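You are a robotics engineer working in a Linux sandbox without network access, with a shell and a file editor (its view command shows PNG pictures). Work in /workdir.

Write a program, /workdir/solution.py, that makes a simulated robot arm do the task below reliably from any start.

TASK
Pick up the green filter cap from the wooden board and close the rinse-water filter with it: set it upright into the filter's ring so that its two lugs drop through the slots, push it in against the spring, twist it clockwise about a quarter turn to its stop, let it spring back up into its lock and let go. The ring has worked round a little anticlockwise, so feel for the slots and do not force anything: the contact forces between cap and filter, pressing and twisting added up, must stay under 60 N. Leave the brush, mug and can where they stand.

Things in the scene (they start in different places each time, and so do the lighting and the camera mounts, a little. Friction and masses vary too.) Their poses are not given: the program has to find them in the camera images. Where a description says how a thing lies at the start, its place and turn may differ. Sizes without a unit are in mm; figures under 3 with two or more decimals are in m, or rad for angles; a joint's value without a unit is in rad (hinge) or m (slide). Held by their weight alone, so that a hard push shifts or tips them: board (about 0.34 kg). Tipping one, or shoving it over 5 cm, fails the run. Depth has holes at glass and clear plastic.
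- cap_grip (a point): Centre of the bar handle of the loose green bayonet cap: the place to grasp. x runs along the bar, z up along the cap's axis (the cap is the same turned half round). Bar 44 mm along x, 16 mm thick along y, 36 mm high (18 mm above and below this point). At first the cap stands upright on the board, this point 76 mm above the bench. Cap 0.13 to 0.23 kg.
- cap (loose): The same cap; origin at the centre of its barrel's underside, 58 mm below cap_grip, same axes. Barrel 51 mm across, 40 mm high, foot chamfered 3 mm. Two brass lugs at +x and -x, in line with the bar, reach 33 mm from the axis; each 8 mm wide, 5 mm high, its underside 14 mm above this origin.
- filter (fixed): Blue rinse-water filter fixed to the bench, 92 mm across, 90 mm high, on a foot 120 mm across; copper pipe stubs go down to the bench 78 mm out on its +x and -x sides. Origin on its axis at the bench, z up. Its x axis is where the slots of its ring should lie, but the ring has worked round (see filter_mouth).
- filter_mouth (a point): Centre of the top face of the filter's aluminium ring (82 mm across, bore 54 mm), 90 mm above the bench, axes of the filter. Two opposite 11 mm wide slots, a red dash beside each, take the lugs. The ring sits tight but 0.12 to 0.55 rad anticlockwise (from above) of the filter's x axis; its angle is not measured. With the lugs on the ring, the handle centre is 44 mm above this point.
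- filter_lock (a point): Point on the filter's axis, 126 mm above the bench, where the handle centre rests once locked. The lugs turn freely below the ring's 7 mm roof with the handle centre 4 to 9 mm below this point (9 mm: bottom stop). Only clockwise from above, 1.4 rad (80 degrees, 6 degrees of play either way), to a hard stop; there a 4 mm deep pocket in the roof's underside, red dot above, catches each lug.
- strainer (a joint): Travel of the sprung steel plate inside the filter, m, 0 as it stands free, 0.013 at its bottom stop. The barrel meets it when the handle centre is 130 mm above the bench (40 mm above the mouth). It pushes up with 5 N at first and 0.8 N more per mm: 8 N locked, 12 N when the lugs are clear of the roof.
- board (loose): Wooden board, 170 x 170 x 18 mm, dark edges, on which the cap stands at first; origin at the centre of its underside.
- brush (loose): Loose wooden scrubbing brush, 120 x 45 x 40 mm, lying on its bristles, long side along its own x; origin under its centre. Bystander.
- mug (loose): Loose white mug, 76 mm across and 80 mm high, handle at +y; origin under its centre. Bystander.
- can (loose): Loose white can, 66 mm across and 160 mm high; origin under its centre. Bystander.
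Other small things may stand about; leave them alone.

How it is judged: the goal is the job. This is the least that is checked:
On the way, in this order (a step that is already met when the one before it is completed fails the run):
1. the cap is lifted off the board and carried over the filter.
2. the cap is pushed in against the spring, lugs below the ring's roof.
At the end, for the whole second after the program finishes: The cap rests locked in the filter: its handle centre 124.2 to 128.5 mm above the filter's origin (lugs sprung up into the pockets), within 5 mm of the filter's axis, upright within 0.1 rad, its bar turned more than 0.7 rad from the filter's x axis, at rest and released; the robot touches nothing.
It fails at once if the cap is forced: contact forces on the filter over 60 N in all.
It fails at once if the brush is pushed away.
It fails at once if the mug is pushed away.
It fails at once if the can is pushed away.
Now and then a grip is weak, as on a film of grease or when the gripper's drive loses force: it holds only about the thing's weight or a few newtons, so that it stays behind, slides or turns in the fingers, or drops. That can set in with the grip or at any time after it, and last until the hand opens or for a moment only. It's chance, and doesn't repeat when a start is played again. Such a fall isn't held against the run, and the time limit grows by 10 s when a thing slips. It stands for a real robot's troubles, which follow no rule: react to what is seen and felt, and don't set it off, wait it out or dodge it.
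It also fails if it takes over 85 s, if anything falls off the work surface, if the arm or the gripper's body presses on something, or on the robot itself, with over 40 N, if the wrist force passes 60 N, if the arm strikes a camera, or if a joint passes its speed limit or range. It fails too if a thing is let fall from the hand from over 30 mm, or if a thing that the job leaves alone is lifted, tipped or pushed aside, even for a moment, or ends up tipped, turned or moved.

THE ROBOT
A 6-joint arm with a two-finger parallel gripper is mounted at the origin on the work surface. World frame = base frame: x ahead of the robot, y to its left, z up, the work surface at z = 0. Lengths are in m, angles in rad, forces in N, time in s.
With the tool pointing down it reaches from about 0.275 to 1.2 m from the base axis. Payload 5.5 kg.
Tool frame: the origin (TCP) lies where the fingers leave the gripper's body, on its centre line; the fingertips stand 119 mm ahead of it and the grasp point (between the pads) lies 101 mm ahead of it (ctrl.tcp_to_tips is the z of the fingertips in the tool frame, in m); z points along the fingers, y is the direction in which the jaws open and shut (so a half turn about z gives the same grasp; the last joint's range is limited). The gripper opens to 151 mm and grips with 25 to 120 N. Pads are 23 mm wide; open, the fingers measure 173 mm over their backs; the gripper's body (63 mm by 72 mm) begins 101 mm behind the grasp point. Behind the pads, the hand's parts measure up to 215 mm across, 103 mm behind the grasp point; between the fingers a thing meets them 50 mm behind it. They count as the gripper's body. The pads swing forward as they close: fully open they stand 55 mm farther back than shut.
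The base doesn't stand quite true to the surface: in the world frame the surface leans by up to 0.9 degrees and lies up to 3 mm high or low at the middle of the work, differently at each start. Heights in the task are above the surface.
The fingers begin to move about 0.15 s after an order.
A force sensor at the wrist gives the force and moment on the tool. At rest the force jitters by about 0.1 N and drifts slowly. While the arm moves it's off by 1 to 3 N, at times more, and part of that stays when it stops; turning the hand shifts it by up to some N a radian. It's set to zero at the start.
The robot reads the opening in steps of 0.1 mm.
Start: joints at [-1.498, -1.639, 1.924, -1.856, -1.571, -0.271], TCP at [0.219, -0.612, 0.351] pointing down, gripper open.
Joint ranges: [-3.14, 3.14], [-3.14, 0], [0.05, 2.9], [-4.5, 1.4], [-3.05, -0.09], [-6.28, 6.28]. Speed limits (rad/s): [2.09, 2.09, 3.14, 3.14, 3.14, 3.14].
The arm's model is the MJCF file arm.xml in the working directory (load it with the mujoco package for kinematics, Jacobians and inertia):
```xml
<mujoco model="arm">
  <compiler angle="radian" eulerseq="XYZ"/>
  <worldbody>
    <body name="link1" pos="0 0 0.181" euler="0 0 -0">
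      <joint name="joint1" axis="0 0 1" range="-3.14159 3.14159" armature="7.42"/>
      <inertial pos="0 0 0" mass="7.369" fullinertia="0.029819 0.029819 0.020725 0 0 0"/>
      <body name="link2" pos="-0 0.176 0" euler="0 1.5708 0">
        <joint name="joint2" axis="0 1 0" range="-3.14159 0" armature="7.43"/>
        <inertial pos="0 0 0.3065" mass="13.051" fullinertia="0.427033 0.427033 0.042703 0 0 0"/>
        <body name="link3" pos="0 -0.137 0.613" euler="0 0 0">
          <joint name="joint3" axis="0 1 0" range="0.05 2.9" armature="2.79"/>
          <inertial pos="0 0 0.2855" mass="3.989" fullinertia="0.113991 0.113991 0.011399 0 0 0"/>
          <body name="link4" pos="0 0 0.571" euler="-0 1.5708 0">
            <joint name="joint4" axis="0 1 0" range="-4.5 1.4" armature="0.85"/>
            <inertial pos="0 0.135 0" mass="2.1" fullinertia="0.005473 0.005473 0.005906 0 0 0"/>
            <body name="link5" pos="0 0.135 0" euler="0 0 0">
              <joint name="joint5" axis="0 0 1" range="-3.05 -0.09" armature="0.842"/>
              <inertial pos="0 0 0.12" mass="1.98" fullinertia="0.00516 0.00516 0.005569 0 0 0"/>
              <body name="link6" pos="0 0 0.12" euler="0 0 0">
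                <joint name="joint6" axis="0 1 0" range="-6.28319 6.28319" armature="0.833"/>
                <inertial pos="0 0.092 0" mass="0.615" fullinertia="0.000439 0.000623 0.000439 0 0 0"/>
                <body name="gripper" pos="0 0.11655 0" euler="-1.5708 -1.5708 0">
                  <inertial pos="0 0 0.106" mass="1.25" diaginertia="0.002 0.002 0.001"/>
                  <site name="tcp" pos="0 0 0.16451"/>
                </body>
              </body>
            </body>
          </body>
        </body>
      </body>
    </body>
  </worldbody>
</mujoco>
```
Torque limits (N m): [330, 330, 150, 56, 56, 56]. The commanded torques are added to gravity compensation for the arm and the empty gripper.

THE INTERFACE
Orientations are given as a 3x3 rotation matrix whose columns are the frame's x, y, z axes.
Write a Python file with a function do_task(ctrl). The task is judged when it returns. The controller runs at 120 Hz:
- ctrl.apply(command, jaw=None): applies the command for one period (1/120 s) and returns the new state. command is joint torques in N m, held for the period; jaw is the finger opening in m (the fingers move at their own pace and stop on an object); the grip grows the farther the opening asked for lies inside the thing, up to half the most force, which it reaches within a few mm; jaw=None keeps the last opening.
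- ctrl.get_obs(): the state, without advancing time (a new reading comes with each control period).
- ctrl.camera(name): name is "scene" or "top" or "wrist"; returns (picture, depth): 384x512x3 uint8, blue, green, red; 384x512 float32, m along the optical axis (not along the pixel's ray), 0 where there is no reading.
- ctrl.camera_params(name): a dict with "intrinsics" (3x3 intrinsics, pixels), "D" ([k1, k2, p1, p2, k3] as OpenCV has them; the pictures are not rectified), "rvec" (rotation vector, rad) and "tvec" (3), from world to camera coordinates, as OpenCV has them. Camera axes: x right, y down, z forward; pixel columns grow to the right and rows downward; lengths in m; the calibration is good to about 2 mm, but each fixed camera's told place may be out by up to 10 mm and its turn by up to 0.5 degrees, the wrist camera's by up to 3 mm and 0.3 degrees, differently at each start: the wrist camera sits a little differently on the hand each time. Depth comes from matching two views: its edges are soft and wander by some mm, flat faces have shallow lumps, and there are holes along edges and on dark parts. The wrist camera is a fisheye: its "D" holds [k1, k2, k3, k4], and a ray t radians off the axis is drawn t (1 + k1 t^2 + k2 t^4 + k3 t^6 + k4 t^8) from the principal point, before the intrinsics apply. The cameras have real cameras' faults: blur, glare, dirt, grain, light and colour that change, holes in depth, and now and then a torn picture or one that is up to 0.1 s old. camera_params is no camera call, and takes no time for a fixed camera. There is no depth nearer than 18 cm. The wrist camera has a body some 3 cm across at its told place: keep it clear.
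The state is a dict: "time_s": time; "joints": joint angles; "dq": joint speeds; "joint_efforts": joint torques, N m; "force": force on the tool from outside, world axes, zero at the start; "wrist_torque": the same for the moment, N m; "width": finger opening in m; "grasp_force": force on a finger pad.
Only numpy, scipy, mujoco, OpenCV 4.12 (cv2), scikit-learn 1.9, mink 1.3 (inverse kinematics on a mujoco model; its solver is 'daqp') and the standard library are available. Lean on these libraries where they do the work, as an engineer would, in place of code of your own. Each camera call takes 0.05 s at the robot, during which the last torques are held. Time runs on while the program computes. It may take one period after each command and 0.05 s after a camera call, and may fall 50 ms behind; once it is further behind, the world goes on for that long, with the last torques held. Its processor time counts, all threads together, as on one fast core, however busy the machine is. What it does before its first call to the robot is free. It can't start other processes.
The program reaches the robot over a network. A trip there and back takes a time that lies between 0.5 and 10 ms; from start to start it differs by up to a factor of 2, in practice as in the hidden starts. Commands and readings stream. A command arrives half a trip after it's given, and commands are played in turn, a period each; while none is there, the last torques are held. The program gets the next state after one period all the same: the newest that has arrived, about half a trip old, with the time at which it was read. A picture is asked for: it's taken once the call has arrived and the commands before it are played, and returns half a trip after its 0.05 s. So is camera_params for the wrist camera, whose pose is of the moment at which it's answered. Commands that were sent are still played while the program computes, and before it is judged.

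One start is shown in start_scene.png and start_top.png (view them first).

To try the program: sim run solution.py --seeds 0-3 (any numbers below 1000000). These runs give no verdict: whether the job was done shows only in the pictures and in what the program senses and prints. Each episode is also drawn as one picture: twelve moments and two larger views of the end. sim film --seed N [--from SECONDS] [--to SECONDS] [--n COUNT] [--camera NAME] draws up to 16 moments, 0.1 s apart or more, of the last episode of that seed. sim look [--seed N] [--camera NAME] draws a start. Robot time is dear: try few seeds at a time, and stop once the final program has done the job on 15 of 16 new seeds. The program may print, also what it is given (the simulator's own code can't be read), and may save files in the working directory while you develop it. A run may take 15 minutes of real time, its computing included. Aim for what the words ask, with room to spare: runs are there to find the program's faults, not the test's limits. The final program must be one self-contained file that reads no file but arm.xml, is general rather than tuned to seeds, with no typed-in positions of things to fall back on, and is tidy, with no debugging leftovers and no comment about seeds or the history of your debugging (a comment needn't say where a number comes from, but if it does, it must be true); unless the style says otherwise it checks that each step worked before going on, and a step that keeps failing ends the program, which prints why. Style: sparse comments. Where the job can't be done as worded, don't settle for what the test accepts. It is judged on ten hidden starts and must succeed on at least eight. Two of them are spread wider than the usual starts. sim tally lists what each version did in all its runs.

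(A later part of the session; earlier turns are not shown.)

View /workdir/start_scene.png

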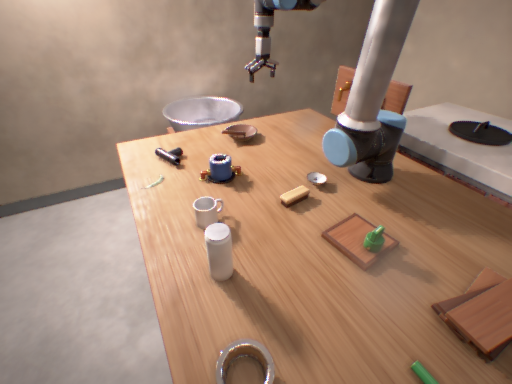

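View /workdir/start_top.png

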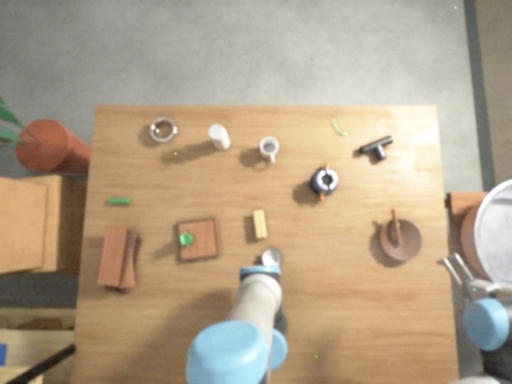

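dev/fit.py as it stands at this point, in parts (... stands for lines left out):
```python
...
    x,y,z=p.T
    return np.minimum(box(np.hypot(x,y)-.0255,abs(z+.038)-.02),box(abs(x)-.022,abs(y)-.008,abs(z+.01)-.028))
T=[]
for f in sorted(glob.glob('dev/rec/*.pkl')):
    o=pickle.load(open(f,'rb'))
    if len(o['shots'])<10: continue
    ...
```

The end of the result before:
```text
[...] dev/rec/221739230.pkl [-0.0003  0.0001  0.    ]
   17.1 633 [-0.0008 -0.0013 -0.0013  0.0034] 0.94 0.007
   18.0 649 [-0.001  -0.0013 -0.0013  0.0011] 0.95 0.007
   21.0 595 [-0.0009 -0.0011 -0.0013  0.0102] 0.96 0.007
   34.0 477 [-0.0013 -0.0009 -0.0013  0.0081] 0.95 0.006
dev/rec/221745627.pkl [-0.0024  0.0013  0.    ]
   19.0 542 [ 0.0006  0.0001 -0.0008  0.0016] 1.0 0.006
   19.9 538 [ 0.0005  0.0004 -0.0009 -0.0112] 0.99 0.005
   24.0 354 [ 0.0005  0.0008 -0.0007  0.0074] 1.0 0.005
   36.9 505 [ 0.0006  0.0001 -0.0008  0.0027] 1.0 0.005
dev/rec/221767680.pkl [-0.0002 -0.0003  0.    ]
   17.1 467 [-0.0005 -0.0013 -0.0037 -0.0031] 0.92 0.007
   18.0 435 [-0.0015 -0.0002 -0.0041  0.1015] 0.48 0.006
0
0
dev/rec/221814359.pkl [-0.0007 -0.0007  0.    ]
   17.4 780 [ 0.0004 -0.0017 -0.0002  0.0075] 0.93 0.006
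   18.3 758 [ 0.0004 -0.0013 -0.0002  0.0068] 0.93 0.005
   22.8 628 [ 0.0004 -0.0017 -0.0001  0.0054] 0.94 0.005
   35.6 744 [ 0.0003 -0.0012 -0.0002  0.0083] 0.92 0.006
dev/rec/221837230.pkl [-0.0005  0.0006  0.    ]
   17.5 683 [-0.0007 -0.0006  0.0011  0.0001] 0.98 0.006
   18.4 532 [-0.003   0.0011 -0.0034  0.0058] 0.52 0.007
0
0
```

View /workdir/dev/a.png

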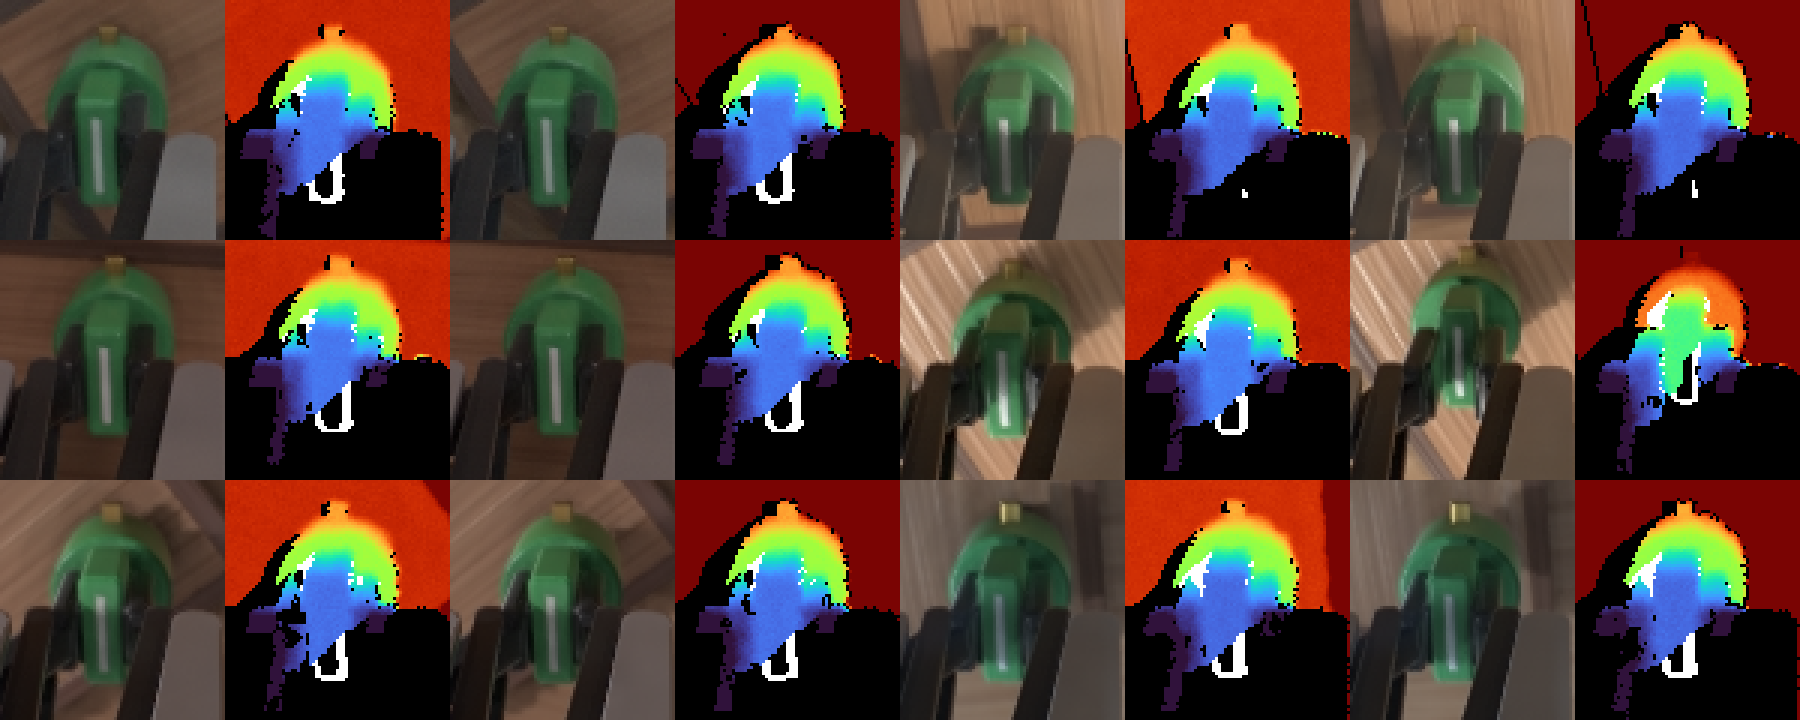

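```bash
cd /workdir; cat > dev/col.py <<'E'
import sys,pickle,glob,time;sys.path.insert(0,'/workdir')
from solution import *
for f in sorted(glob.glob('dev/rec/*.pkl')):
    o=pickle.load(open(f,'rb'))
    if len(o['shots'])<10: continue
    c=o['shots'][7][5];m=o['state']['mouth'];print(f)
    for i in (0,1,2,5):
        v=View(*o['shots'][i][1:5]);h=cv2.cvtColor(cv2.GaussianBlur(v.picture,(3,3),0),cv2.COLOR_BGR2HSV);z=v.points[...,2]
        k=v.near(c,.04)&(z>.045);b=v.near(m,.065)&(z>.03)&(h[...,0]>90)&(h[...,0]<150)
        print('  ',i,k.sum(),(k&v.green).sum(),np.percentile(h[k],[10,50,90],axis=0).T.astype(int).tolist(),'|',b.sum(),(b&v.blue).sum(),np.percentile(h[b],[10,50,90],axis=0).T.astype(int).tolist() if b.any() else '')
E
python dev/col.py
python - <<'E'
s=open('/workdir/solution.py').read()
head=s[:s.index("def fit_bench")]
head=head.replace('''BAR_WIDTH, HANDLE_TO_TOP, HANDLE_TO_FOOT = 0.016, 0.018, 0.058
JAW_OPEN, JAW_SHUT = 0.032, 0.004
# Heights of the handle centre above the filter's mouth.
ON_RIM, ON_RING, ON_SPRING, LOCKED, BOTTOM = 0.058, 0.044, 0.040, 0.036, 0.027
LOCK_TURN, LOCK_PLAY = 1.4, 0.105

SURVEY_HEIGHT, VIEW_HEIGHT = 0.28, 0.16
''','''# Parts of the hand: place in the tool frame, horizontal reach, and depth below that place.
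HAND_PARTS = [((0, 0, -0.03), 0.055, 0.02), ((0, 0, -0.10), 0.07, 0.045), ((0, 0, -0.20), 0.06, 0.06),
              ((0.097, 0.022, -0.205), 0.04, 0.035), ((0, 0, -0.38), 0.15, 0.14)]
WRIST_CENTRE = np.array([0, 0, -0.382])
FLIP = np.diag([1.0, -1.0, -1.0])

BARREL_RADIUS, HANDLE_TO_TOP, HANDLE_TO_FOOT = 0.0255, 0.018, 0.058
BAR_OPEN, BAR_SHUT, BARREL_OPEN, BARREL_SHUT = 0.032, 0.004, 0.075, 0.039
# Handle centre above the grasp point when the open fingertips rest on the barrel, and their gap once shut.
TOUCH_TO_HANDLE, TIP_GAP = 0.0012, 0.003
# Heights of the handle centre above the filter's mouth.
ON_RIM, ON_RING, LOCKED, BOTTOM = 0.058, 0.044, 0.036, 0.027
LOCK_TURN, LOCK_PLAY = 1.4, 0.105
STOP_TORQUE, JAM_TORQUE, BUMP_FORCE, FIRM_GRIP = 0.35, 0.7, 35.0, 35.0
MAX_ROUNDS = 8

SURVEY_HEIGHT, VIEW_HEIGHT = 0.28, 0.16
''')
head=head.replace('''class Setback(Exception):''','''class Setback(Exception):''')
head=head.replace("        self.ref_pos, self.ref_rot, self.ref_speed = self.pos, self.rot, np.zeros(6)\n","        self.ref_pos, self.ref_rot, self.ref_speed = self.pos, self.rot, np.zeros(6)\n        self.previous = self.pos, self.rot\n")
head=head.replace("    def step(self, pos, rot):","    def step(self, pos, rot, smooth=False):")
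head=head.replace("        self.ref_pos, self.ref_rot = pos, rot\n","        self.previous = self.ref_pos, self.ref_rot\n        self.ref_pos, self.ref_rot = pos, rot\n")
head=head.replace("0 if self.compliant else np.clip((speed - self.ref_speed) / DT, -10, 10)","np.clip((speed - self.ref_speed) / DT, -10, 10) if smooth else 0")
head=head.replace("turn(swing, u) @ start_rot)\n",'''turn(swing, u) @ start_rot, smooth=True)

    def brake(self, seconds=0.2):
        shift = self.ref_pos - self.previous[0]
        swing = Rotation.from_matrix(self.ref_rot @ self.previous[1].T).as_rotvec()
        for share in np.linspace(1, 0, round(seconds / DT)):
            self.step(self.ref_pos + share * shift, turn(swing, share) @ self.ref_rot, smooth=True)

    def lean(self, force, speed):
        """The next reference point on the way to pushing down with the given force."""
        wanted = self.pos[2] - force / CONTACT_STIFFNESS[2]
        return self.ref_pos + UP * np.clip(0.1 * (wanted - self.ref_pos[2]), -speed * DT, speed * DT)

    def press(self, force, speed, floor=-np.inf):
        """Move vertically until the force is met and the hand stands still, or it passes floor."""
        track = []
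        while len(track) < 6 / DT and self.pos[2] > floor:
            self.step(self.lean(force, speed), self.ref_rot)
            track.append(self.pos[2])
            pushing = (self.pos[2] - self.ref_pos[2]) * CONTACT_STIFFNESS[2]
            if len(track) > 25 and np.ptp(track[-25:]) < 0.0002 and abs(pushing - force) < 0.6:
                break
''')
head=head.replace("spin=2.0","spin=1.8")
head=head.replace("        self.bias, self.compliant = self.calm.copy(), True","        if not self.compliant:\n            self.bias, self.compliant = self.calm.copy(), True")
head=head.replace("    def __init__(self, name, params, picture, depth):\n        self.params, self.picture = params, picture\n","    def __init__(self, name, params, picture, depth):\n        self.params, self.picture, self.depth = params, picture, depth\n").replace("        self.depth = depth\n","")
head=head.replace("    def patch(self, centre):",'''    def cap_points(self, centre, radius):
        core = cv2.erode(np.uint8(self.green), np.ones((3, 3))) > 0
        points = self.points[core & self.near(centre, radius)].astype(float)
        return points[::len(points) // 400 + 1]

    def patch(self, centre):''')
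ring=s[s.index("def fit_bench"):s.index("def measure_bar")]
ring=ring.replace('''    points = view.points[view.near(guess, 0.075)]
    points = points[np.abs(points[:, 2] - 0.09) < 0.018]
    if len(points) < 300:
        raise Setback("no ring where the filter should be")
    level = np.percentile(points[:, 2], 70)
    top = points[np.abs(points[:, 2] - level) < 0.004]
    centre = np.r_[top[:, :2].mean(axis=0), np.median(top[:, 2])].astype(float)
''','''    centre = guess
    for radius in (0.075, 0.06, 0.055):
        points = view.points[view.near(centre, radius)]
        points = points[np.abs(points[:, 2] - 0.09) < 0.018]
        if len(points) < 300:
            raise Setback("there is no ring where the filter should be")
        top = points[np.abs(points[:, 2] - np.percentile(points[:, 2], 70)) < 0.004]
        centre = np.r_[top[:, :2].mean(axis=0), np.median(top[:, 2])].astype(float)
''')
ring=ring.replace('''    if best < 0.5:
        raise Setback("the ring's slots cannot be made out")
''','').replace('''
    inner = radius[::2, ::2] < 0.038
    inner &= radius[::2, ::2] > 0.021
''','''    if best < 0.5:
        raise Setback("the ring's slots cannot be made out")

    inner = np.abs(radius[::2, ::2] - 0.0295) < 0.0085
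''')
rest='''def cap_distance(points):
    """Signed distance to the barrel and bar, for points in the frame of the handle centre."""
    def solid(*excess):
        excess = np.array(excess)
        return np.linalg.norm(np.maximum(excess, 0), axis=0) + np.minimum(excess.max(axis=0), 0)

    x, y, z = np.abs(points[:, 0]), np.abs(points[:, 1]), points[:, 2]
    return np.minimum(solid(np.hypot(x, y) - BARREL_RADIUS, np.abs(z + 0.038) - 0.02),
                      solid(x - 0.022, y - 0.008, np.abs(z + 0.01) - 0.028))


def fit_cap(points, starts, axes=np.eye(3)):
    """Best cap pose from several starts, turning only about the given axes; also the share of points it explains."""
    fits = []
    for centre, rot in starts:
        def pose(p):
            return centre + p[:3], rot @ cv2.Rodrigues(p[3:] @ axes)[0]

        def misfit(p):
            place, turned = pose(p)
            return cap_distance((points - place) @ turned)

        fit = optimize.least_squares(misfit, np.zeros(3 + len(axes)), loss="soft_l1", f_scale=0.001, max_nfev=25,
                                     x_scale=[0.003] * 3 + [0.1] * len(axes), ftol=1e-3)
        fits.append((fit.cost, *pose(fit.x), np.mean(np.abs(fit.fun) < 0.003)))
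    return min(fits, key=lambda fit: fit[0])[1:]


def measure_stripe(view, centre, rot):
    """Sharpen an upright cap's place and direction with the white stripe on top of its bar."""
    picture, _, x, y = view.patch(centre + HANDLE_TO_TOP * UP)
    along, across = x * rot[0, 0] + y * rot[1, 0], x * rot[0, 1] + y * rot[1, 1]
    face = (np.abs(along) < 0.02) & (np.abs(across) < 0.0055)
    white = picture.min(axis=2).astype(float)
    labels, count = ndimage.label(face & (white > np.mean(np.percentile(white[face], [35, 95]))))
    if count:
        stripe = labels == np.argmax(np.bincount(labels.ravel())[1:]) + 1
        spots = np.c_[x[stripe], y[stripe]]
        spread, axes = np.linalg.eigh(np.cov(spots.T, bias=True))
        width, length = np.sqrt(12 * np.abs(spread))
        if width < 0.005 and abs(length - 0.03) < 0.003:
            return centre + np.r_[spots.mean(axis=0), 0], turn(UP, heading(axes[:, 1]))
    return centre, turn(UP, heading(rot[:, 0]))


def measure_cap(view, guess):
    """Handle centre and axes of the cap, standing or fallen; None if the green thing there is not the cap."""
    points = view.cap_points(guess, 0.075)
    if len(points) < 100:
        return None
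    top = points[points[:, 2] > np.percentile(points[:, 2], 95) - 0.005]
    bar = heading(np.linalg.eigh(np.cov(top[:, :2].T))[1][:, 1])
    centre, rot, share = fit_cap(points, [(top.mean(axis=0) - HANDLE_TO_TOP * UP, turn(UP, bar))])
    if share < 0.85 or rot[2, 2] < 0.99:
        middle = points.mean(axis=0) - 0.015 * UP
        turns = [turn(UP, yaw) @ turn([1, 0, 0], tilt) for yaw in np.arange(6) * np.pi / 3 for tilt in (0.4, 1.57)]
        starts = [(centre, rot)] + [(middle + 0.025 * r[:, 2], r) for r in turns]
        centre, rot, share = fit_cap(points, [fit_cap(points[::3], starts)[:2]])
    if share < 0.7 or np.ptp(((points - centre) @ rot)[:, 2]) < 0.025:
        return None
    return measure_stripe(view, centre, rot) if rot[2, 2] > 0.996 else (centre, rot)


def barrel_grip(centre, axis, lean):
    """Hand pose on the barrel of a fallen cap, clear of the lugs, leaning towards the handle."""
    across = np.cross(axis, UP) / np.linalg.norm(np.cross(axis, UP))
    upward = np.cross(across, axis)
    ahead = -np.cos(lean) * upward - np.sin(lean) * axis
    tips = centre - 0.026 * axis - (0.004 + 0.006 * np.cos(2 * lean)) * upward
    return tips - 0.0135 * ahead, np.column_stack([np.cross(-across, ahead), -across, ahead])


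class Terrain:
    """Heights of the things on the bench, without the cap."""

    def __init__(self):
        self.heights = np.zeros(MAP_SHAPE)
        self.bench = np.zeros(3)
        self.places = MAP_CORNER + (np.moveaxis(np.indices(MAP_SHAPE), 0, -1) + 0.5) * CELL

    def level(self, spot):
        return spot[..., :2] @ self.bench[:2] + self.bench[2]

    def add(self, view, hand_pos, hand_rot, cap_spot):
        bench = fit_bench(view)
        green = cv2.dilate(np.uint8(view.green), np.ones((9, 9))) > 0
        points = view.points[view.near(view.eye, 0.5) & ~(green & view.near(cap_spot, 0.08))]
        rise = points[:, 2] - points[:, :2] @ bench[:2] - bench[2]
        keep = (rise > 0.01) & (rise < 0.3) & (np.hypot(points[:, 0], points[:, 1]) > 0.26)
        points, rise = points[keep], rise[keep]
        local = (points - hand_pos) @ hand_rot
        keep = (np.abs(local[:, 0]) > 0.06) | (np.abs(local[:, 1]) > 0.08) | (local[:, 2] > 0.035)
        cells, inside = map_cells(points[keep])
        heights, counts = np.zeros(MAP_SHAPE), np.zeros(MAP_SHAPE)
        np.maximum.at(heights, tuple(cells.T), rise[keep][inside])
        np.add.at(counts, tuple(cells.T), 1)
        self.heights = np.maximum(self.heights, heights * (counts > 3))

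    def spread(self, radius):
        size = 2 * round(radius / CELL) + 1
        return cv2.dilate(self.heights, cv2.getStructuringElement(cv2.MORPH_ELLIPSE, (size, size)))

    def under(self, spots, radius):
        """Height above the bench of the tallest thing within radius of each spot."""
        cells = np.clip(((np.asarray(spots)[..., :2] - MAP_CORNER) / CELL).astype(int), 0, np.array(MAP_SHAPE) - 1)
        return self.spread(radius)[cells[..., 0], cells[..., 1]]

    def top(self, spots, radius):
        return self.under(spots, radius) + self.level(np.asarray(spots))

    def bare_spot(self, near, radius):
        bare = self.places[(self.spread(radius) == 0) & (np.linalg.norm(self.places, axis=2) > 0.36)]
        spot = bare[np.argmin(np.linalg.norm(bare - near[:2], axis=1))]
        return np.r_[spot, self.level(spot)]

    def route(self, start, end):
        """Via points that keep the cap low and, where there is room, not over other things."""
        u = np.linspace(0, 1, 30)[:, None]
        side = np.cross(UP, end - start)[:2]
        routes = np.array([start[:2] + u * (end - start)[:2] + 4 * u * (1 - u) * bulge * side
                           for bulge in np.linspace(-0.35, 0.35, 15)])
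        steps = np.linalg.norm(np.gradient(routes, axis=1), axis=2)
        below = self.under(routes, 0.05)
        risk = 3 * (below > 0.028) + 20 * (below > 0.11) + 100 * (np.linalg.norm(routes, axis=2) < 0.33)
        best = np.argmin((steps * (1 + risk)).sum(axis=1))
        route, along = routes[best], np.cumsum(steps[best])
        needed = np.maximum(self.top(route, 0.05) + HANDLE_TO_FOOT + 0.02, self.top(route, 0.06) + 0.04)
        ramp = (needed - np.abs(along[:, None] - along)).max(axis=1)
        return np.c_[route, np.maximum.accumulate(np.maximum(ramp, start[2]))]

    def fits(self, pos, rot):
        """Whether a leaning hand is within reach and clear of everything."""
        return np.linalg.norm((pos + rot @ WRIST_CENTRE)[:2]) > 0.3 and all(
            (pos + rot @ place)[2] - depth > self.top(pos + rot @ place, reach) for place, reach, depth in HAND_PARTS)


class Job:
    def __init__(self, ctrl):
        self.ctrl = ctrl
        self.arm = Arm(ctrl)
        self.arm.watch = self.watch
        self.terrain = Terrain()
        self.normal = UP
        self.mouth = None
        self.sight_error = np.zeros(3)
        self.height_known = False
        self.held_width = None
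        self.strict = True
        self.doubts = 0

    def say(self, text):
        print(f"{self.arm.time:5.1f} s  {text}")

    def watch(self):
        arm = self.arm
        if self.held_width is not None:
            force, loss = arm.obs["grasp_force"], self.held_width - arm.obs["width"]
            if loss > 0.004:
                self.held_width = None
                raise Setback("the cap has left the fingers")
            self.doubts = self.doubts + 1 if force < FIRM_GRIP or loss > 0.0005 else 0
            if self.strict and self.doubts > 2:
                raise Setback(f"the grip has gone weak or is sliding ({force:.0f} N)")
        if self.strict and (np.linalg.norm(arm.wrench[:3]) > BUMP_FORCE or abs(arm.wrench[5]) > JAM_TORQUE):
            arm.rebase()
            raise Setback("the hand met unexpected resistance")

    # Geometry

    def pointing_down(self, yaw):
        across = np.cross([np.cos(yaw), np.sin(yaw), 0], self.normal)
        across /= np.linalg.norm(across)
        return np.column_stack([np.cross(self.normal, across), across, -self.normal])

    @property
    def yaw(self):
        return heading(self.arm.rot[:, 0])

    def nearest_yaw(self, yaw):
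        """Of two equivalent hand turns, the nearer one that leaves the last joint room."""
        change, joint = wrap(yaw - self.yaw, np.pi), self.arm.obs["joints"][5]
        if abs(joint - change) > max(3.6, abs(joint) + 0.05):
            change -= np.sign(change) * np.pi
        return self.yaw + change

    def hand_pose(self, centre, yaw):
        """Where the hand must be for the held cap to stand upright with its handle at centre."""
        rot = self.pointing_down(yaw) @ FLIP @ self.grip_rot.T
        return centre - rot @ self.grip_pos, rot

    @property
    def held_centre(self):
        return self.arm.pos + self.arm.rot @ self.grip_pos

    @property
    def handle_height(self):
        return self.held_centre[2] - self.mouth[2]

    def twist_of(self, yaw):
        """How far a bar is turned clockwise from the slots."""
        return wrap(self.slots - yaw - LOCK_TURN / 2, np.pi) + LOCK_TURN / 2

    def off_axis(self, centre):
        return np.linalg.norm(np.cross(centre - self.mouth, self.normal))

    def is_locked(self, centre, rot):
        return (self.off_axis(centre) < 0.005 and rot[2, 2] > 0.99
                and abs(centre[2] - self.mouth[2] - LOCKED) < 0.0028
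                and abs(self.twist_of(heading(rot[:, 0])) - LOCK_TURN) < LOCK_PLAY + 0.02)

    # Seeing

    def look(self, name="wrist"):
        """Wrist pictures are the median of three, against grain and torn frames."""
        self.arm.hold(0.25)
        self.arm.pause()
        params = self.ctrl.camera_params(name)
        if name != "wrist":
            return View(name, params, *self.ctrl.camera(name))
        frames = [self.ctrl.camera(name) for _ in range(3)]
        return View(name, params, *(np.maximum(np.minimum(a, b), np.minimum(np.maximum(a, b), c))
                                    for a, b, c in zip(*frames)))

    def travel(self, pos, rot):
        """Take the empty hand to a pose, over everything on the way."""
        start = self.arm.ref_pos
        safe = self.terrain.top(np.linspace(start, pos, 40), 0.06).max() + 0.04
        self.arm.move(pos, rot, [np.r_[p[:2], safe] for p in (start, pos) if p[2] < safe])

    def view_from_above(self, spot, yaw, height=VIEW_HEIGHT):
        rot = self.pointing_down(yaw)
        pos = np.r_[spot[:2] - (rot @ self.camera_offset)[:2], 0]
        pos[2] = max(height, self.terrain.top(pos, 0.07) + 0.045)
        self.travel(pos, rot)
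        return self.look()

    def survey(self):
        arm = self.arm
        arm.jaw = BAR_OPEN
        views = [self.look("top"), self.look("scene")]
        params = self.ctrl.camera_params("wrist")
        self.camera_offset = (camera_pose(params)[0] - arm.pos) @ arm.rot
        spots = colour_spots(views, "blue", 0.02, 0.11)[:1] + colour_spots(views, "green", 0.03, 0.16)[:1]
        if not spots:
            raise Setback("neither the filter nor the cap is in view")
        middle = np.mean(spots, axis=0)
        views.append(self.view_from_above(middle, self.nearest_yaw(heading(middle)), SURVEY_HEIGHT))
        self.filter_spots = colour_spots(views, "blue", 0.02, 0.11)
        self.cap_spots = colour_spots(views, "green", 0.03, 0.16)
        if not self.filter_spots or not self.cap_spots:
            raise Setback("the filter or the cap is not in view")
        self.terrain.add(views[-1], arm.pos, arm.rot, self.cap_spots[0])

    def locate_filter(self):
        """Two views half a turn apart cancel the wrist camera's mounting error, and reveal it."""
        spot, found = self.filter_spots.pop(0), []
        first = self.nearest_yaw(heading(spot) + np.pi / 2)
        back = np.sign(self.arm.obs["joints"][5] - (first - self.yaw))
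        for yaw in (first, first + back * (np.pi - 0.03)):
            view = self.view_from_above(spot, yaw)
            spot, slots = measure_ring(view, spot)
            found.append((spot, slots, fit_bench(view)))
            self.terrain.add(view, self.arm.pos, self.arm.rot, self.cap_spots[0])
        centres, angles, planes = (np.array(f) for f in zip(*found))
        mismatch = wrap(angles[1] - angles[0], np.pi)
        if np.linalg.norm(centres[1] - centres[0]) > 0.016 or abs(mismatch) > 0.1:
            raise Setback("the two views of the filter disagree")
        self.mouth, self.slots = centres.mean(axis=0), angles[0] + mismatch / 2
        self.sight_error = (centres[1] - self.mouth) @ self.arm.rot * [1, 1, 0]
        self.height_known = False
        self.terrain.bench = planes.mean(axis=0)
        self.normal = np.r_[-self.terrain.bench[:2], 1] / np.hypot(1, np.hypot(*self.terrain.bench[:2]))
        self.say(f"filter at {self.mouth.round(4)}, slots at {self.slots:.2f} rad")

    def locate_cap(self):
        for _ in range(4):
            if not self.cap_spots:
                self.survey()
            spot = self.cap_spots.pop(0)
            view = self.view_from_above(spot, self.yaw, max(VIEW_HEIGHT, self.terrain.top(spot, 0.06) + 0.12))
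            seen = colour_spots([view], "green", self.terrain.level(spot) + 0.025, 0.2)
            for other in sorted(seen, key=lambda s: np.linalg.norm(s - spot[:2])):
                if np.linalg.norm(other - spot[:2]) > 0.04:
                    self.cap_spots.insert(0, other)
                    break
                cap = measure_cap(view, other)
                if cap:
                    centre, rot = cap[0] - self.arm.rot @ self.sight_error, cap[1]
                    self.cap_spots = [centre]
                    self.say(f"cap at {centre.round(4)}, tilted {np.arccos(min(rot[2, 2], 1)):.2f} rad")
                    return centre, rot
        raise Setback("the cap cannot be found")

    def check_grip(self):
        arm = self.arm
        points = (self.look().cap_points(arm.pos, 0.08) - arm.pos) @ arm.rot - self.sight_error
        points = points[np.linalg.norm(points - [0, 0, 0.03], axis=1) < 0.07]
        if len(points) < 60:
            raise Setback("the cap is not seen in the fingers")
        starts = [(self.grip_pos + [0, 0, slide], FLIP) for slide in (0, 0.012, 0.024)]
        centre, rot, share = fit_cap(points, starts, axes=np.array([[0.0, 1.0, 0.0]]))
        shift, tilt = (centre - self.grip_pos) * [1, 0, 1], np.arcsin(abs(rot[0, 2]))
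        if abs(shift[0]) > 0.0025 or abs(shift[2]) > 0.0035 or tilt > 0.06:
            if share > 0.7:
                self.grip_pos, self.grip_rot = self.grip_pos + shift, rot
            raise Setback(f"the cap has moved in the fingers ({1000 * np.linalg.norm(shift):.0f} mm, {tilt:.2f} rad)")

    # Handling

    def close_on(self, shut, opened):
        arm = self.arm
        for _ in range(3):
            arm.set_jaw(shut)
            if arm.obs["width"] < shut + 0.004:
                break
            if arm.obs["grasp_force"] > FIRM_GRIP:
                self.held_width, self.doubts = arm.obs["width"], 0
                return
            self.say(f"weak grip ({arm.obs['grasp_force']:.0f} N), gripping again")
            arm.set_jaw(opened)
        arm.set_jaw(opened)
        raise Setback("the fingers get no firm hold on the cap")

    def grasp(self, centre, cap_rot):
        """Take the bar; on an upright cap the fingertips first feel for the barrel's top."""
        arm, upright = self.arm, cap_rot[2, 2] > 0.996
        rot = self.pointing_down(self.nearest_yaw(heading(cap_rot[:, 0])))
        if not upright:
            rot = cap_rot @ turn(UP, np.pi * (cap_rot[:, 0] @ rot[:, 0] < 0)) @ FLIP
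        self.travel(centre - 0.052 * rot[:, 2], rot)
        arm.move(centre - (0.006 if upright else TIP_GAP) * rot[:, 2], speed=0.15)
        arm.tare()
        arm.soften()
        if upright:
            arm.press(3, 0.01, floor=centre[2] - 0.012)
            error = arm.pos[2] + TOUCH_TO_HANDLE - centre[2]
            if abs(error) > 0.0065:
                raise Setback("the fingertips did not land on the barrel")
            if not self.height_known:
                self.mouth[2] += error
                self.sight_error[2] += error
                self.height_known = True
            arm.move(arm.pos + TIP_GAP * self.normal)
        self.grip_pos, self.grip_rot = np.array([0, 0, TIP_GAP - TOUCH_TO_HANDLE]), FLIP
        self.close_on(BAR_SHUT, BAR_OPEN)
        self.origin = centre if upright and self.off_axis(centre) > 0.06 else None

    def carry(self):
        arm = self.arm
        arm.move(arm.ref_pos - 0.025 * arm.rot[:, 2], speed=0.08, accel=0.4)
        arm.stiffen()
        self.check_grip()
        pos, rot = self.hand_pose(self.mouth + (ON_RIM + 0.018) * self.normal, self.nearest_yaw(self.slots))
        arm.move(pos, rot, self.terrain.route(arm.ref_pos, pos), speed=0.35, accel=0.8)
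        self.check_grip()
        arm.move(pos - 0.014 * self.normal, accel=0.4)
        arm.tare()
        arm.soften()

    def feel(self, pattern, below):
        """Slide and turn under light pressure until the handle sinks below a height."""
        arm = self.arm
        pos, rot = arm.ref_pos, arm.ref_rot
        for dx, dy, angle in pattern:
            arm.step(np.r_[pos[:2] + [dx, dy], arm.lean(5, 0.015)[2]], turn(self.normal, angle) @ rot)
            if self.handle_height < below:
                arm.move(np.r_[arm.pos[:2], arm.ref_pos[2]], self.pointing_down(self.yaw))
                arm.press(7, 0.015)
                return True
        return False

    def enter(self):
        arm = self.arm
        arm.press(7, 0.015, floor=self.mouth[2] + LOCKED + 0.004)
        if self.handle_height > (ON_RIM + ON_RING) / 2:
            self.say("feeling for the bore")
            u = np.arange(0, 1, DT / 6)
            spiral = 0.011 * u * np.exp(8j * np.pi * u)
            if not self.feel(np.c_[spiral.real, spiral.imag, 0 * u], ON_RIM - 0.006):
                raise Misplaced("the barrel does not go into the bore")
        if self.handle_height > ON_RING - 0.002:
            self.say("feeling for the slots")
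            sweep = np.interp(np.arange(0, 9, DT), [0, 1.2, 4.4, 9], [0, 0.16, -0.3, 0.4])
            if not self.feel(np.c_[0 * sweep, 0 * sweep, sweep], self.handle_height - 0.002):
                raise Misplaced("the lugs do not find the slots")
            self.slots = self.yaw

    def twist(self):
        arm = self.arm
        arm.press(18, 0.01, floor=self.mouth[2] + BOTTOM - 0.005)
        if abs(self.handle_height - BOTTOM) > 0.0035:
            raise Setback("the cap does not go down to the bottom stop")
        bottom = arm.pos[2]
        arm.move(np.r_[arm.pos[:2], bottom + 0.002 - 12.5 / CONTACT_STIFFNESS[2]])
        free_turn = LOCK_TURN - 0.08 - self.twist_of(self.yaw)
        if free_turn > 0:
            arm.move(arm.ref_pos, self.pointing_down(self.yaw - free_turn), spin=1.0)
        while arm.wrench[5] < STOP_TORQUE + 0.1:
            arm.step(arm.ref_pos, turn(self.normal, -0.09 * DT) @ arm.ref_rot)
            if self.twist_of(heading(arm.ref_rot[:, 0])) > LOCK_TURN + 0.3:
                raise Setback("no stop was felt")
        stop = self.twist_of(self.yaw)
        arm.move(arm.ref_pos, self.pointing_down(self.yaw + 0.08), spin=0.3)
        arm.press(0, 0.018)
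        self.say(f"stop felt at {stop:.2f} rad, the cap rose {1000 * (arm.pos[2] - bottom):.1f} mm")
        if arm.pos[2] - bottom < 0.0065:
            raise Setback("the cap did not spring up into its lock")

    def let_go(self):
        arm = self.arm
        self.held_width = None
        self.cap_spots = [arm.pos + 0.02 * arm.rot[:, 2]]
        arm.set_jaw(BARREL_OPEN if arm.jaw > BAR_OPEN else BAR_OPEN)
        arm.stiffen()
        arm.move(arm.ref_pos - 0.06 * arm.rot[:, 2])
        arm.jaw = BAR_OPEN
        if arm.rot[2, 2] > -0.95:
            arm.move(np.r_[arm.ref_pos[:2], max(arm.ref_pos[2], VIEW_HEIGHT + 0.04)])
            arm.move(arm.ref_pos, self.pointing_down(self.yaw), spin=1.2)

    def lower(self, pos, rot, gap):
        """Bring the held cap over a pose and feel it down onto what is there."""
        arm = self.arm
        above = pos + gap * UP
        via = []
        if np.linalg.norm((arm.ref_pos - pos)[:2]) > 0.008:
            via = [np.r_[pos[:2], max(above[2], arm.ref_pos[2])]]
        if via or above[2] < arm.ref_pos[2] or np.abs(rot - arm.ref_rot).max() > 0.05:
            arm.move(np.r_[pos[:2], above[2] if via else min(above[2], arm.ref_pos[2])], rot, via, speed=0.3, spin=1.2)
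        arm.hold(0.15)
        arm.soften()
        arm.press(6, 0.025, floor=pos[2] - 0.02)
        arm.press(1.5, 0.025, floor=pos[2] - 0.02)

    def put_down(self, into_filter):
        """Stand the cap on the nearest safe place."""
        arm, centre = self.arm, self.held_centre
        if arm.compliant and self.off_axis(centre) < 0.008 and self.handle_height < ON_RING + 0.004:
            arm.press(0, 0.018)
            return
        arm.stiffen()
        places = [(self.terrain.bare_spot(centre, 0.05) + HANDLE_TO_FOOT * UP, self.yaw)]
        if self.origin is not None:
            places.append((self.origin, self.yaw))
        if into_filter and self.handle_height > ON_RIM - 0.005:
            places.append((self.mouth + ON_RIM * self.normal, self.nearest_yaw(self.slots)))
        elif self.off_axis(centre) < 0.06:
            arm.move(np.r_[arm.ref_pos[:2], max(arm.ref_pos[2], self.mouth[2] + ON_RIM + 0.02)])
        place, yaw = min(places, key=lambda p: np.linalg.norm((p[0] - centre)[:2]))
        self.lower(*self.hand_pose(place, yaw), gap=0.015)

    def stand_up(self, centre, cap_rot):
        """Right a fallen cap with a quarter turn of a leaning hand; if it lies awkwardly, first lay it better."""
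        arm, terrain, axis = self.arm, self.terrain, cap_rot[:, 2]
        pos, rot = barrel_grip(centre, axis, np.pi / 4)
        righting = terrain.fits(pos, rot)
        if not righting:
            pos, rot = barrel_grip(centre, axis, 0)
            rot = rot @ turn(UP, np.pi * (np.cos(self.nearest_yaw(heading(rot[:, 0])) - heading(rot[:, 0])) < 0))
        spot = terrain.bare_spot(centre, 0.07)
        for swing in sorted(np.arange(-5, 6) * 0.5, key=abs):
            level = turn(UP, swing) @ (axis * [1, 1, 0]) / np.hypot(*axis[:2])
            if righting:
                change = Rotation.align_vectors([self.normal, -level], [axis, UP], [np.inf, 1])[0].as_matrix()
                goal = spot + HANDLE_TO_FOOT * UP
            else:
                change = Rotation.align_vectors([level, UP], [axis, UP], [np.inf, 1])[0].as_matrix()
                goal = spot + BARREL_RADIUS * UP + 0.025 * level
            end = goal + change @ (pos - centre), change @ rot
            if terrain.fits(*(end if righting else barrel_grip(goal, level, np.pi / 4))):
                break
        else:
            raise Setback("there is no room to right the fallen cap")
        self.say("standing the fallen cap up" if righting else "laying the fallen cap within reach")
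        arm.jaw = BARREL_OPEN
        self.face(pos - 0.08 * rot[:, 2], rot)
        arm.move(pos, speed=0.2)
        arm.tare(0.2)
        arm.soften()
        self.grip_pos = None
        self.close_on(BARREL_SHUT, BARREL_OPEN)
        arm.stiffen()
        height = terrain.top(np.linspace(pos, end[0], 10), 0.06).max() + 0.075
        arm.move(np.r_[pos[:2], height], speed=0.2)
        arm.move(np.r_[end[0][:2], height], end[1], speed=0.3, spin=1.3)
        self.lower(*end, gap=0.01)
        self.let_go()

    def face(self, pos, rot):
        """Turn about the vertical first, the way that unwinds the last joint, then lean into a pose."""
        arm = self.arm
        change = wrap(heading(rot[:, 0]) - self.yaw)
        if abs(arm.obs["joints"][5] - change) > 4.2:
            change -= np.sign(change) * 2 * np.pi
        if abs(change) > 2.5:
            arm.move(arm.ref_pos, self.pointing_down(self.yaw + change / 2))
        self.travel(np.r_[pos[:2], arm.ref_pos[2]], self.pointing_down(heading(rot[:, 0])))
        arm.move(pos, rot, spin=1.3)

    def recover(self, setback):
        self.say(setback)
        self.strict = False
        gripping = self.arm.jaw in (BAR_SHUT, BARREL_SHUT)
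        try:
            self.arm.brake()
            if self.held_width is not None and self.grip_pos is not None:
                self.put_down(into_filter=not isinstance(setback, Misplaced))
            elif self.held_width is not None:
                self.lower(np.r_[self.arm.ref_pos[:2], self.terrain.top(self.arm.pos, 0.03) + 0.04],
                           self.arm.ref_rot, gap=0.02)
        except Setback as loss:
            self.say(loss)
            self.arm.brake()
        if gripping or self.arm.pos[2] < VIEW_HEIGHT - 0.01:
            self.let_go()
        if isinstance(setback, Misplaced):
            self.filter_spots, self.mouth = [self.mouth], None
        self.strict = True

    def run(self):
        self.filter_spots = self.cap_spots = []
        trouble = None
        for _ in range(MAX_ROUNDS):
            try:
                if self.mouth is None:
                    if not self.filter_spots:
                        self.survey()
                    self.locate_filter()
                centre, rot = self.locate_cap()
                if self.is_locked(centre, rot):
                    self.say("the cap is locked")
                    self.arm.hold(0.3)
                    self.arm.pause()
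                    return
                if rot[2, 2] < 0.7:
                    self.stand_up(centre, rot)
                    continue
                self.grasp(centre, rot)
                if self.off_axis(centre) > 0.008 or self.handle_height > ON_RING - 0.002:
                    self.carry()
                    self.enter()
                self.twist()
                self.let_go()
            except Setback as setback:
                trouble = setback
                self.recover(setback)
        self.say(f"giving up: {trouble or 'the cap does not end up locked'}")


def do_task(ctrl):
    Job(ctrl).run()
'''
head=head.replace('''def wrap(''','''class Misplaced(Setback):
    """The filter is not where it was measured to be."""


def wrap(''',1)
head=head.replace('''class View:''','''def camera_pose(params):
    rot = cv2.Rodrigues(np.asarray(params["rvec"], float))[0].T
    return -rot @ np.ravel(params["tvec"]), rot


class View:''')
head=head.replace('''        self.rot = cv2.Rodrigues(np.asarray(params["rvec"], float))[0].T
        self.eye = -self.rot @ np.ravel(params["tvec"])
''','''        self.eye, self.rot = camera_pose(params)
''')
out=(head+ring+rest).replace("STOP_TORQUE + 0.1","STOP_TORQUE").replace("FIRM_GRIP = 0.35, 0.7","FIRM_GRIP = 0.4, 0.8")
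open('/workdir/solution.py','w').write(out)
E
cat > dev/off.py <<'E'
import sys,pickle,glob,time;sys.path.insert(0,'/workdir')
from solution import *
np.set_printoptions(precision=4,suppress=True,linewidth=180)
T=[]
for f in sorted(glob.glob('dev/rec/*.pkl')):
    o=pickle.load(open(f,'rb'))
    if len(o['shots'])<10: continue
    S=o['shots'];c=S[7][5];m=o['state']['mouth'];V=[View(*s[1:5]) for s in S]
    t=time.time();r=measure_cap(V[5],c);print(f,r[0],heading(r[1][:,0]),r[1][2,2],time.time()-t)
    r=measure_cap(V[-1],m); print('   end',None if r is None else (r[0]-m,r[1][2,2]))
    te=Terrain();te.bench=o['state']['bench']
    t=time.time()
    for i in (2,3,4): te.add(V[i],S[i][5],S[i][6],c)
    t1=time.time();R=te.route(c+.025*UP,m+.078*UP);print('   ',t1-t,time.time()-t1,R[::3,2])
    im=cv2.applyColorMap(np.uint8(np.clip(te.heights/.17,0,1)*255),cv2.COLORMAP_TURBO);cells=map_cells(R)[0];im[tuple(cells.T)]=255
    T.append(cv2.resize(im[30:120,35:165][::-1,::-1],None,fx=4,fy=4,interpolation=0))
cv2.imwrite('dev/a.png',np.vstack([np.hstack(T[:3]),np.hstack(T[3:6])]))
E
python dev/off.py
```

View /workdir/dev/a.png

```text
dev/rec/221656322.pkl
   0 75 69 [[52, 60, 64], [67, 86, 92], [78, 94, 107]] | 241 32 [[93, 98, 106], [22, 35, 59], [70, 114, 150]]
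   1 243 216 [[44, 55, 62], [79, 118, 134], [50, 68, 105]] | 319 244 [[109, 114, 128], [34, 73, 101], [41, 47, 95]]
   2 407 378 [[56, 66, 68], [75, 107, 137], [53, 85, 108]] | 1235 401 [[98, 107, 117], [20, 42, 95], [39, 75, 128]]
   5 724 655 [[62, 67, 69], [67, 112, 123], [85, 97, 125]] | 0 0 
dev/rec/221738859.pkl
   0 98 66 [[48, 65, 70], [52, 74, 97], [93, 105, 124]] | 420 155 [[103, 106, 111], [29, 49, 70], [81, 149, 211]]
   1 184 131 [[41, 49, 59], [49, 90, 138], [78, 113, 165]] | 241 130 [[107, 122, 141], [27, 78, 110], [57, 71, 188]]
   2 407 364 [[52, 62, 65], [68, 105, 121], [65, 82, 103]] | 738 289 [[117, 127, 143], [15, 51, 95], [33, 64, 166]]
   5 702 605 [[51, 64, 65], [57, 109, 120], [74, 85, 107]] | 0 0 
dev/rec/221739230.pkl
   0 115 110 [[48, 59, 65], [70, 83, 95], [101, 152, 177]] | 362 1 [[97, 103, 111], [16, 26, 38], [70, 131, 193]]
   1 211 203 [[48, 53, 61], [95, 132, 146], [74, 89, 177]] | 298 140 [[118, 126, 139], [25, 55, 69], [60, 64, 145]]
   2 381 344 [[61, 66, 67], [75, 110, 128], [99, 117, 138]] | 1267 360 [[115, 120, 133], [12, 28, 85], [40, 83, 206]]
   5 746 665 [[60, 66, 67], [64, 110, 128], [66, 120, 147]] | 0 0 
dev/rec/221745627.pkl
   0 87 60 [[34, 49, 59], [69, 89, 104], [54, 91, 123]] | 109 40 [[96, 107, 113], [17, 38, 77], [51, 74, 109]]
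   1 64 51 [[37, 51, 59], [65, 145, 156], [56, 69, 159]] | 410 215 [[112, 116, 135], [25, 55, 75], [46, 52, 102]]
   2 351 0 [[39, 55, 62], [27, 32, 42], [104, 110, 182]] | 907 339 [[110, 114, 123], [8, 37, 96], [50, 99, 125]]
   5 698 591 [[49, 61, 63], [54, 78, 95], [70, 113, 145]] | 0 0 
dev/rec/221767680.pkl
   0 147 77 [[23, 42, 59], [73, 88, 102], [74, 123, 145]] | 84 29 [[100, 107, 112], [10, 38, 86], [73, 108, 155]]
   1 163 112 [[22, 50, 60], [61, 99, 112], [46, 54, 109]] | 565 213 [[113, 120, 135], [24, 50, 68], [34, 46, 88]]
   2 377 303 [[41, 60, 66], [65, 113, 126], [68, 82, 179]] | 980 504 [[108, 113, 130], [8, 56, 122], [46, 129, 175]]
   5 729 632 [[55, 65, 66], [64, 112, 120], [75, 133, 172]] | 0 0 
dev/rec/221814359.pkl
   0 124 103 [[37, 54, 62], [70, 90, 104], [103, 136, 160]] | 111 0 [[96, 106, 113], [9, 22, 38], [55, 89, 146]]
   1 362 313 [[44, 53, 61], [81, 115, 124], [41, 47, 99]] | 234 32 [[120, 124, 134], [32, 44, 59], [42, 46, 91]]
   2 413 389 [[66, 71, 75], [76, 134, 147], [98, 114, 138]] | 1150 723 [[104, 109, 113], [36, 62, 96], [65, 92, 216]]
   5 791 732 [[70, 73, 79], [72, 125, 137], [63, 125, 153]] | 0 0 
dev/rec/221837230.pkl
   0 120 74 [[31, 47, 62], [68, 87, 104], [75, 112, 145]] | 194 2 [[108, 120, 135], [4, 11, 37], [57, 90, 144]]
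   1 161 125 [[31, 51, 62], [77, 119, 142], [74, 96, 176]] | 463 182 [[109, 124, 141], [30, 52, 74], [59, 68, 126]]
   2 405 311 [[43, 63, 70], [56, 75, 88], [85, 96, 190]] | 1244 165 [[115, 122, 140], [11, 20, 61], [91, 134, 172]]
   5 794 686 [[56, 67, 70], [61, 101, 114], [86, 156, 194]] | 0 0 
dev/rec/221656322.pkl [0.6631 0.2004 0.0735] -2.4814042023112504 0.9999999999999999 0.03941798210144043
   end (array([ 0.0013, -0.0025,  0.0351]), np.float64(1.0))
    0.03530406951904297 0.006475687026977539 [0.1014 0.1014 0.1014 0.1014 0.1014 0.1014 0.1276 0.1644 0.1691 0.1716]
dev/rec/221738859.pkl [0.577  0.0616 0.0749] 1.1734989420302218 1.0 0.021465539932250977
   end (array([0.0005, 0.0008, 0.0354]), np.float64(1.0))
    0.04163813591003418 0.003775358200073242 [0.1023 0.1023 0.1122 0.1122 0.1122 0.1122 0.1122 0.1159 0.1638 0.1652]
dev/rec/221739230.pkl [0.524  0.1961 0.0732] -2.845433116102445 1.0 0.02527785301208496
   end (array([-0.0008, -0.0002,  0.0356]), np.float64(1.0))
    0.037955284118652344 0.002649545669555664 [0.104  0.1041 0.1041 0.1041 0.1041 0.1041 0.1293 0.1618 0.1672 0.1672]
dev/rec/221745627.pkl [ 0.4586 -0.2224  0.0741] 2.8587000969450664 1.0 0.02041912078857422
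   end (array([-0.0017,  0.0015,  0.0378]), np.float64(1.0))
    0.03698539733886719 0.0032274723052978516 [0.1714 0.1719 0.1719 0.1719 0.1719 0.1719 0.1719 0.1719 0.1719 0.1724]
dev/rec/221767680.pkl [ 0.4547 -0.2079  0.0778] 2.555052488606176 1.0000000000000002 0.034186601638793945
   end None
    0.04091906547546387 0.002832651138305664 [0.1068 0.1068 0.1068 0.1068 0.1068 0.1068 0.1068 0.1068 0.1226 0.1693]
dev/rec/221814359.pkl [0.5802 0.2652 0.0817] 3.039771024067725 1.0 0.03138446807861328
   end (array([-0.001 , -0.0019,  0.0373]), np.float64(1.0))
    0.04571866989135742 0.0033156871795654297 [0.1071 0.1071 0.1071 0.1071 0.1071 0.1071 0.1098 0.1098 0.1476 0.1705]
dev/rec/221837230.pkl [ 0.5639 -0.2188  0.0801] -3.0740542348171034 1.0000000000000002 0.029726505279541016
   end None
    0.04427385330200195 0.0032753944396972656 [0.107  0.107  0.107  0.107  0.107  0.107  0.107  0.1407 0.1745 0.1757]
```

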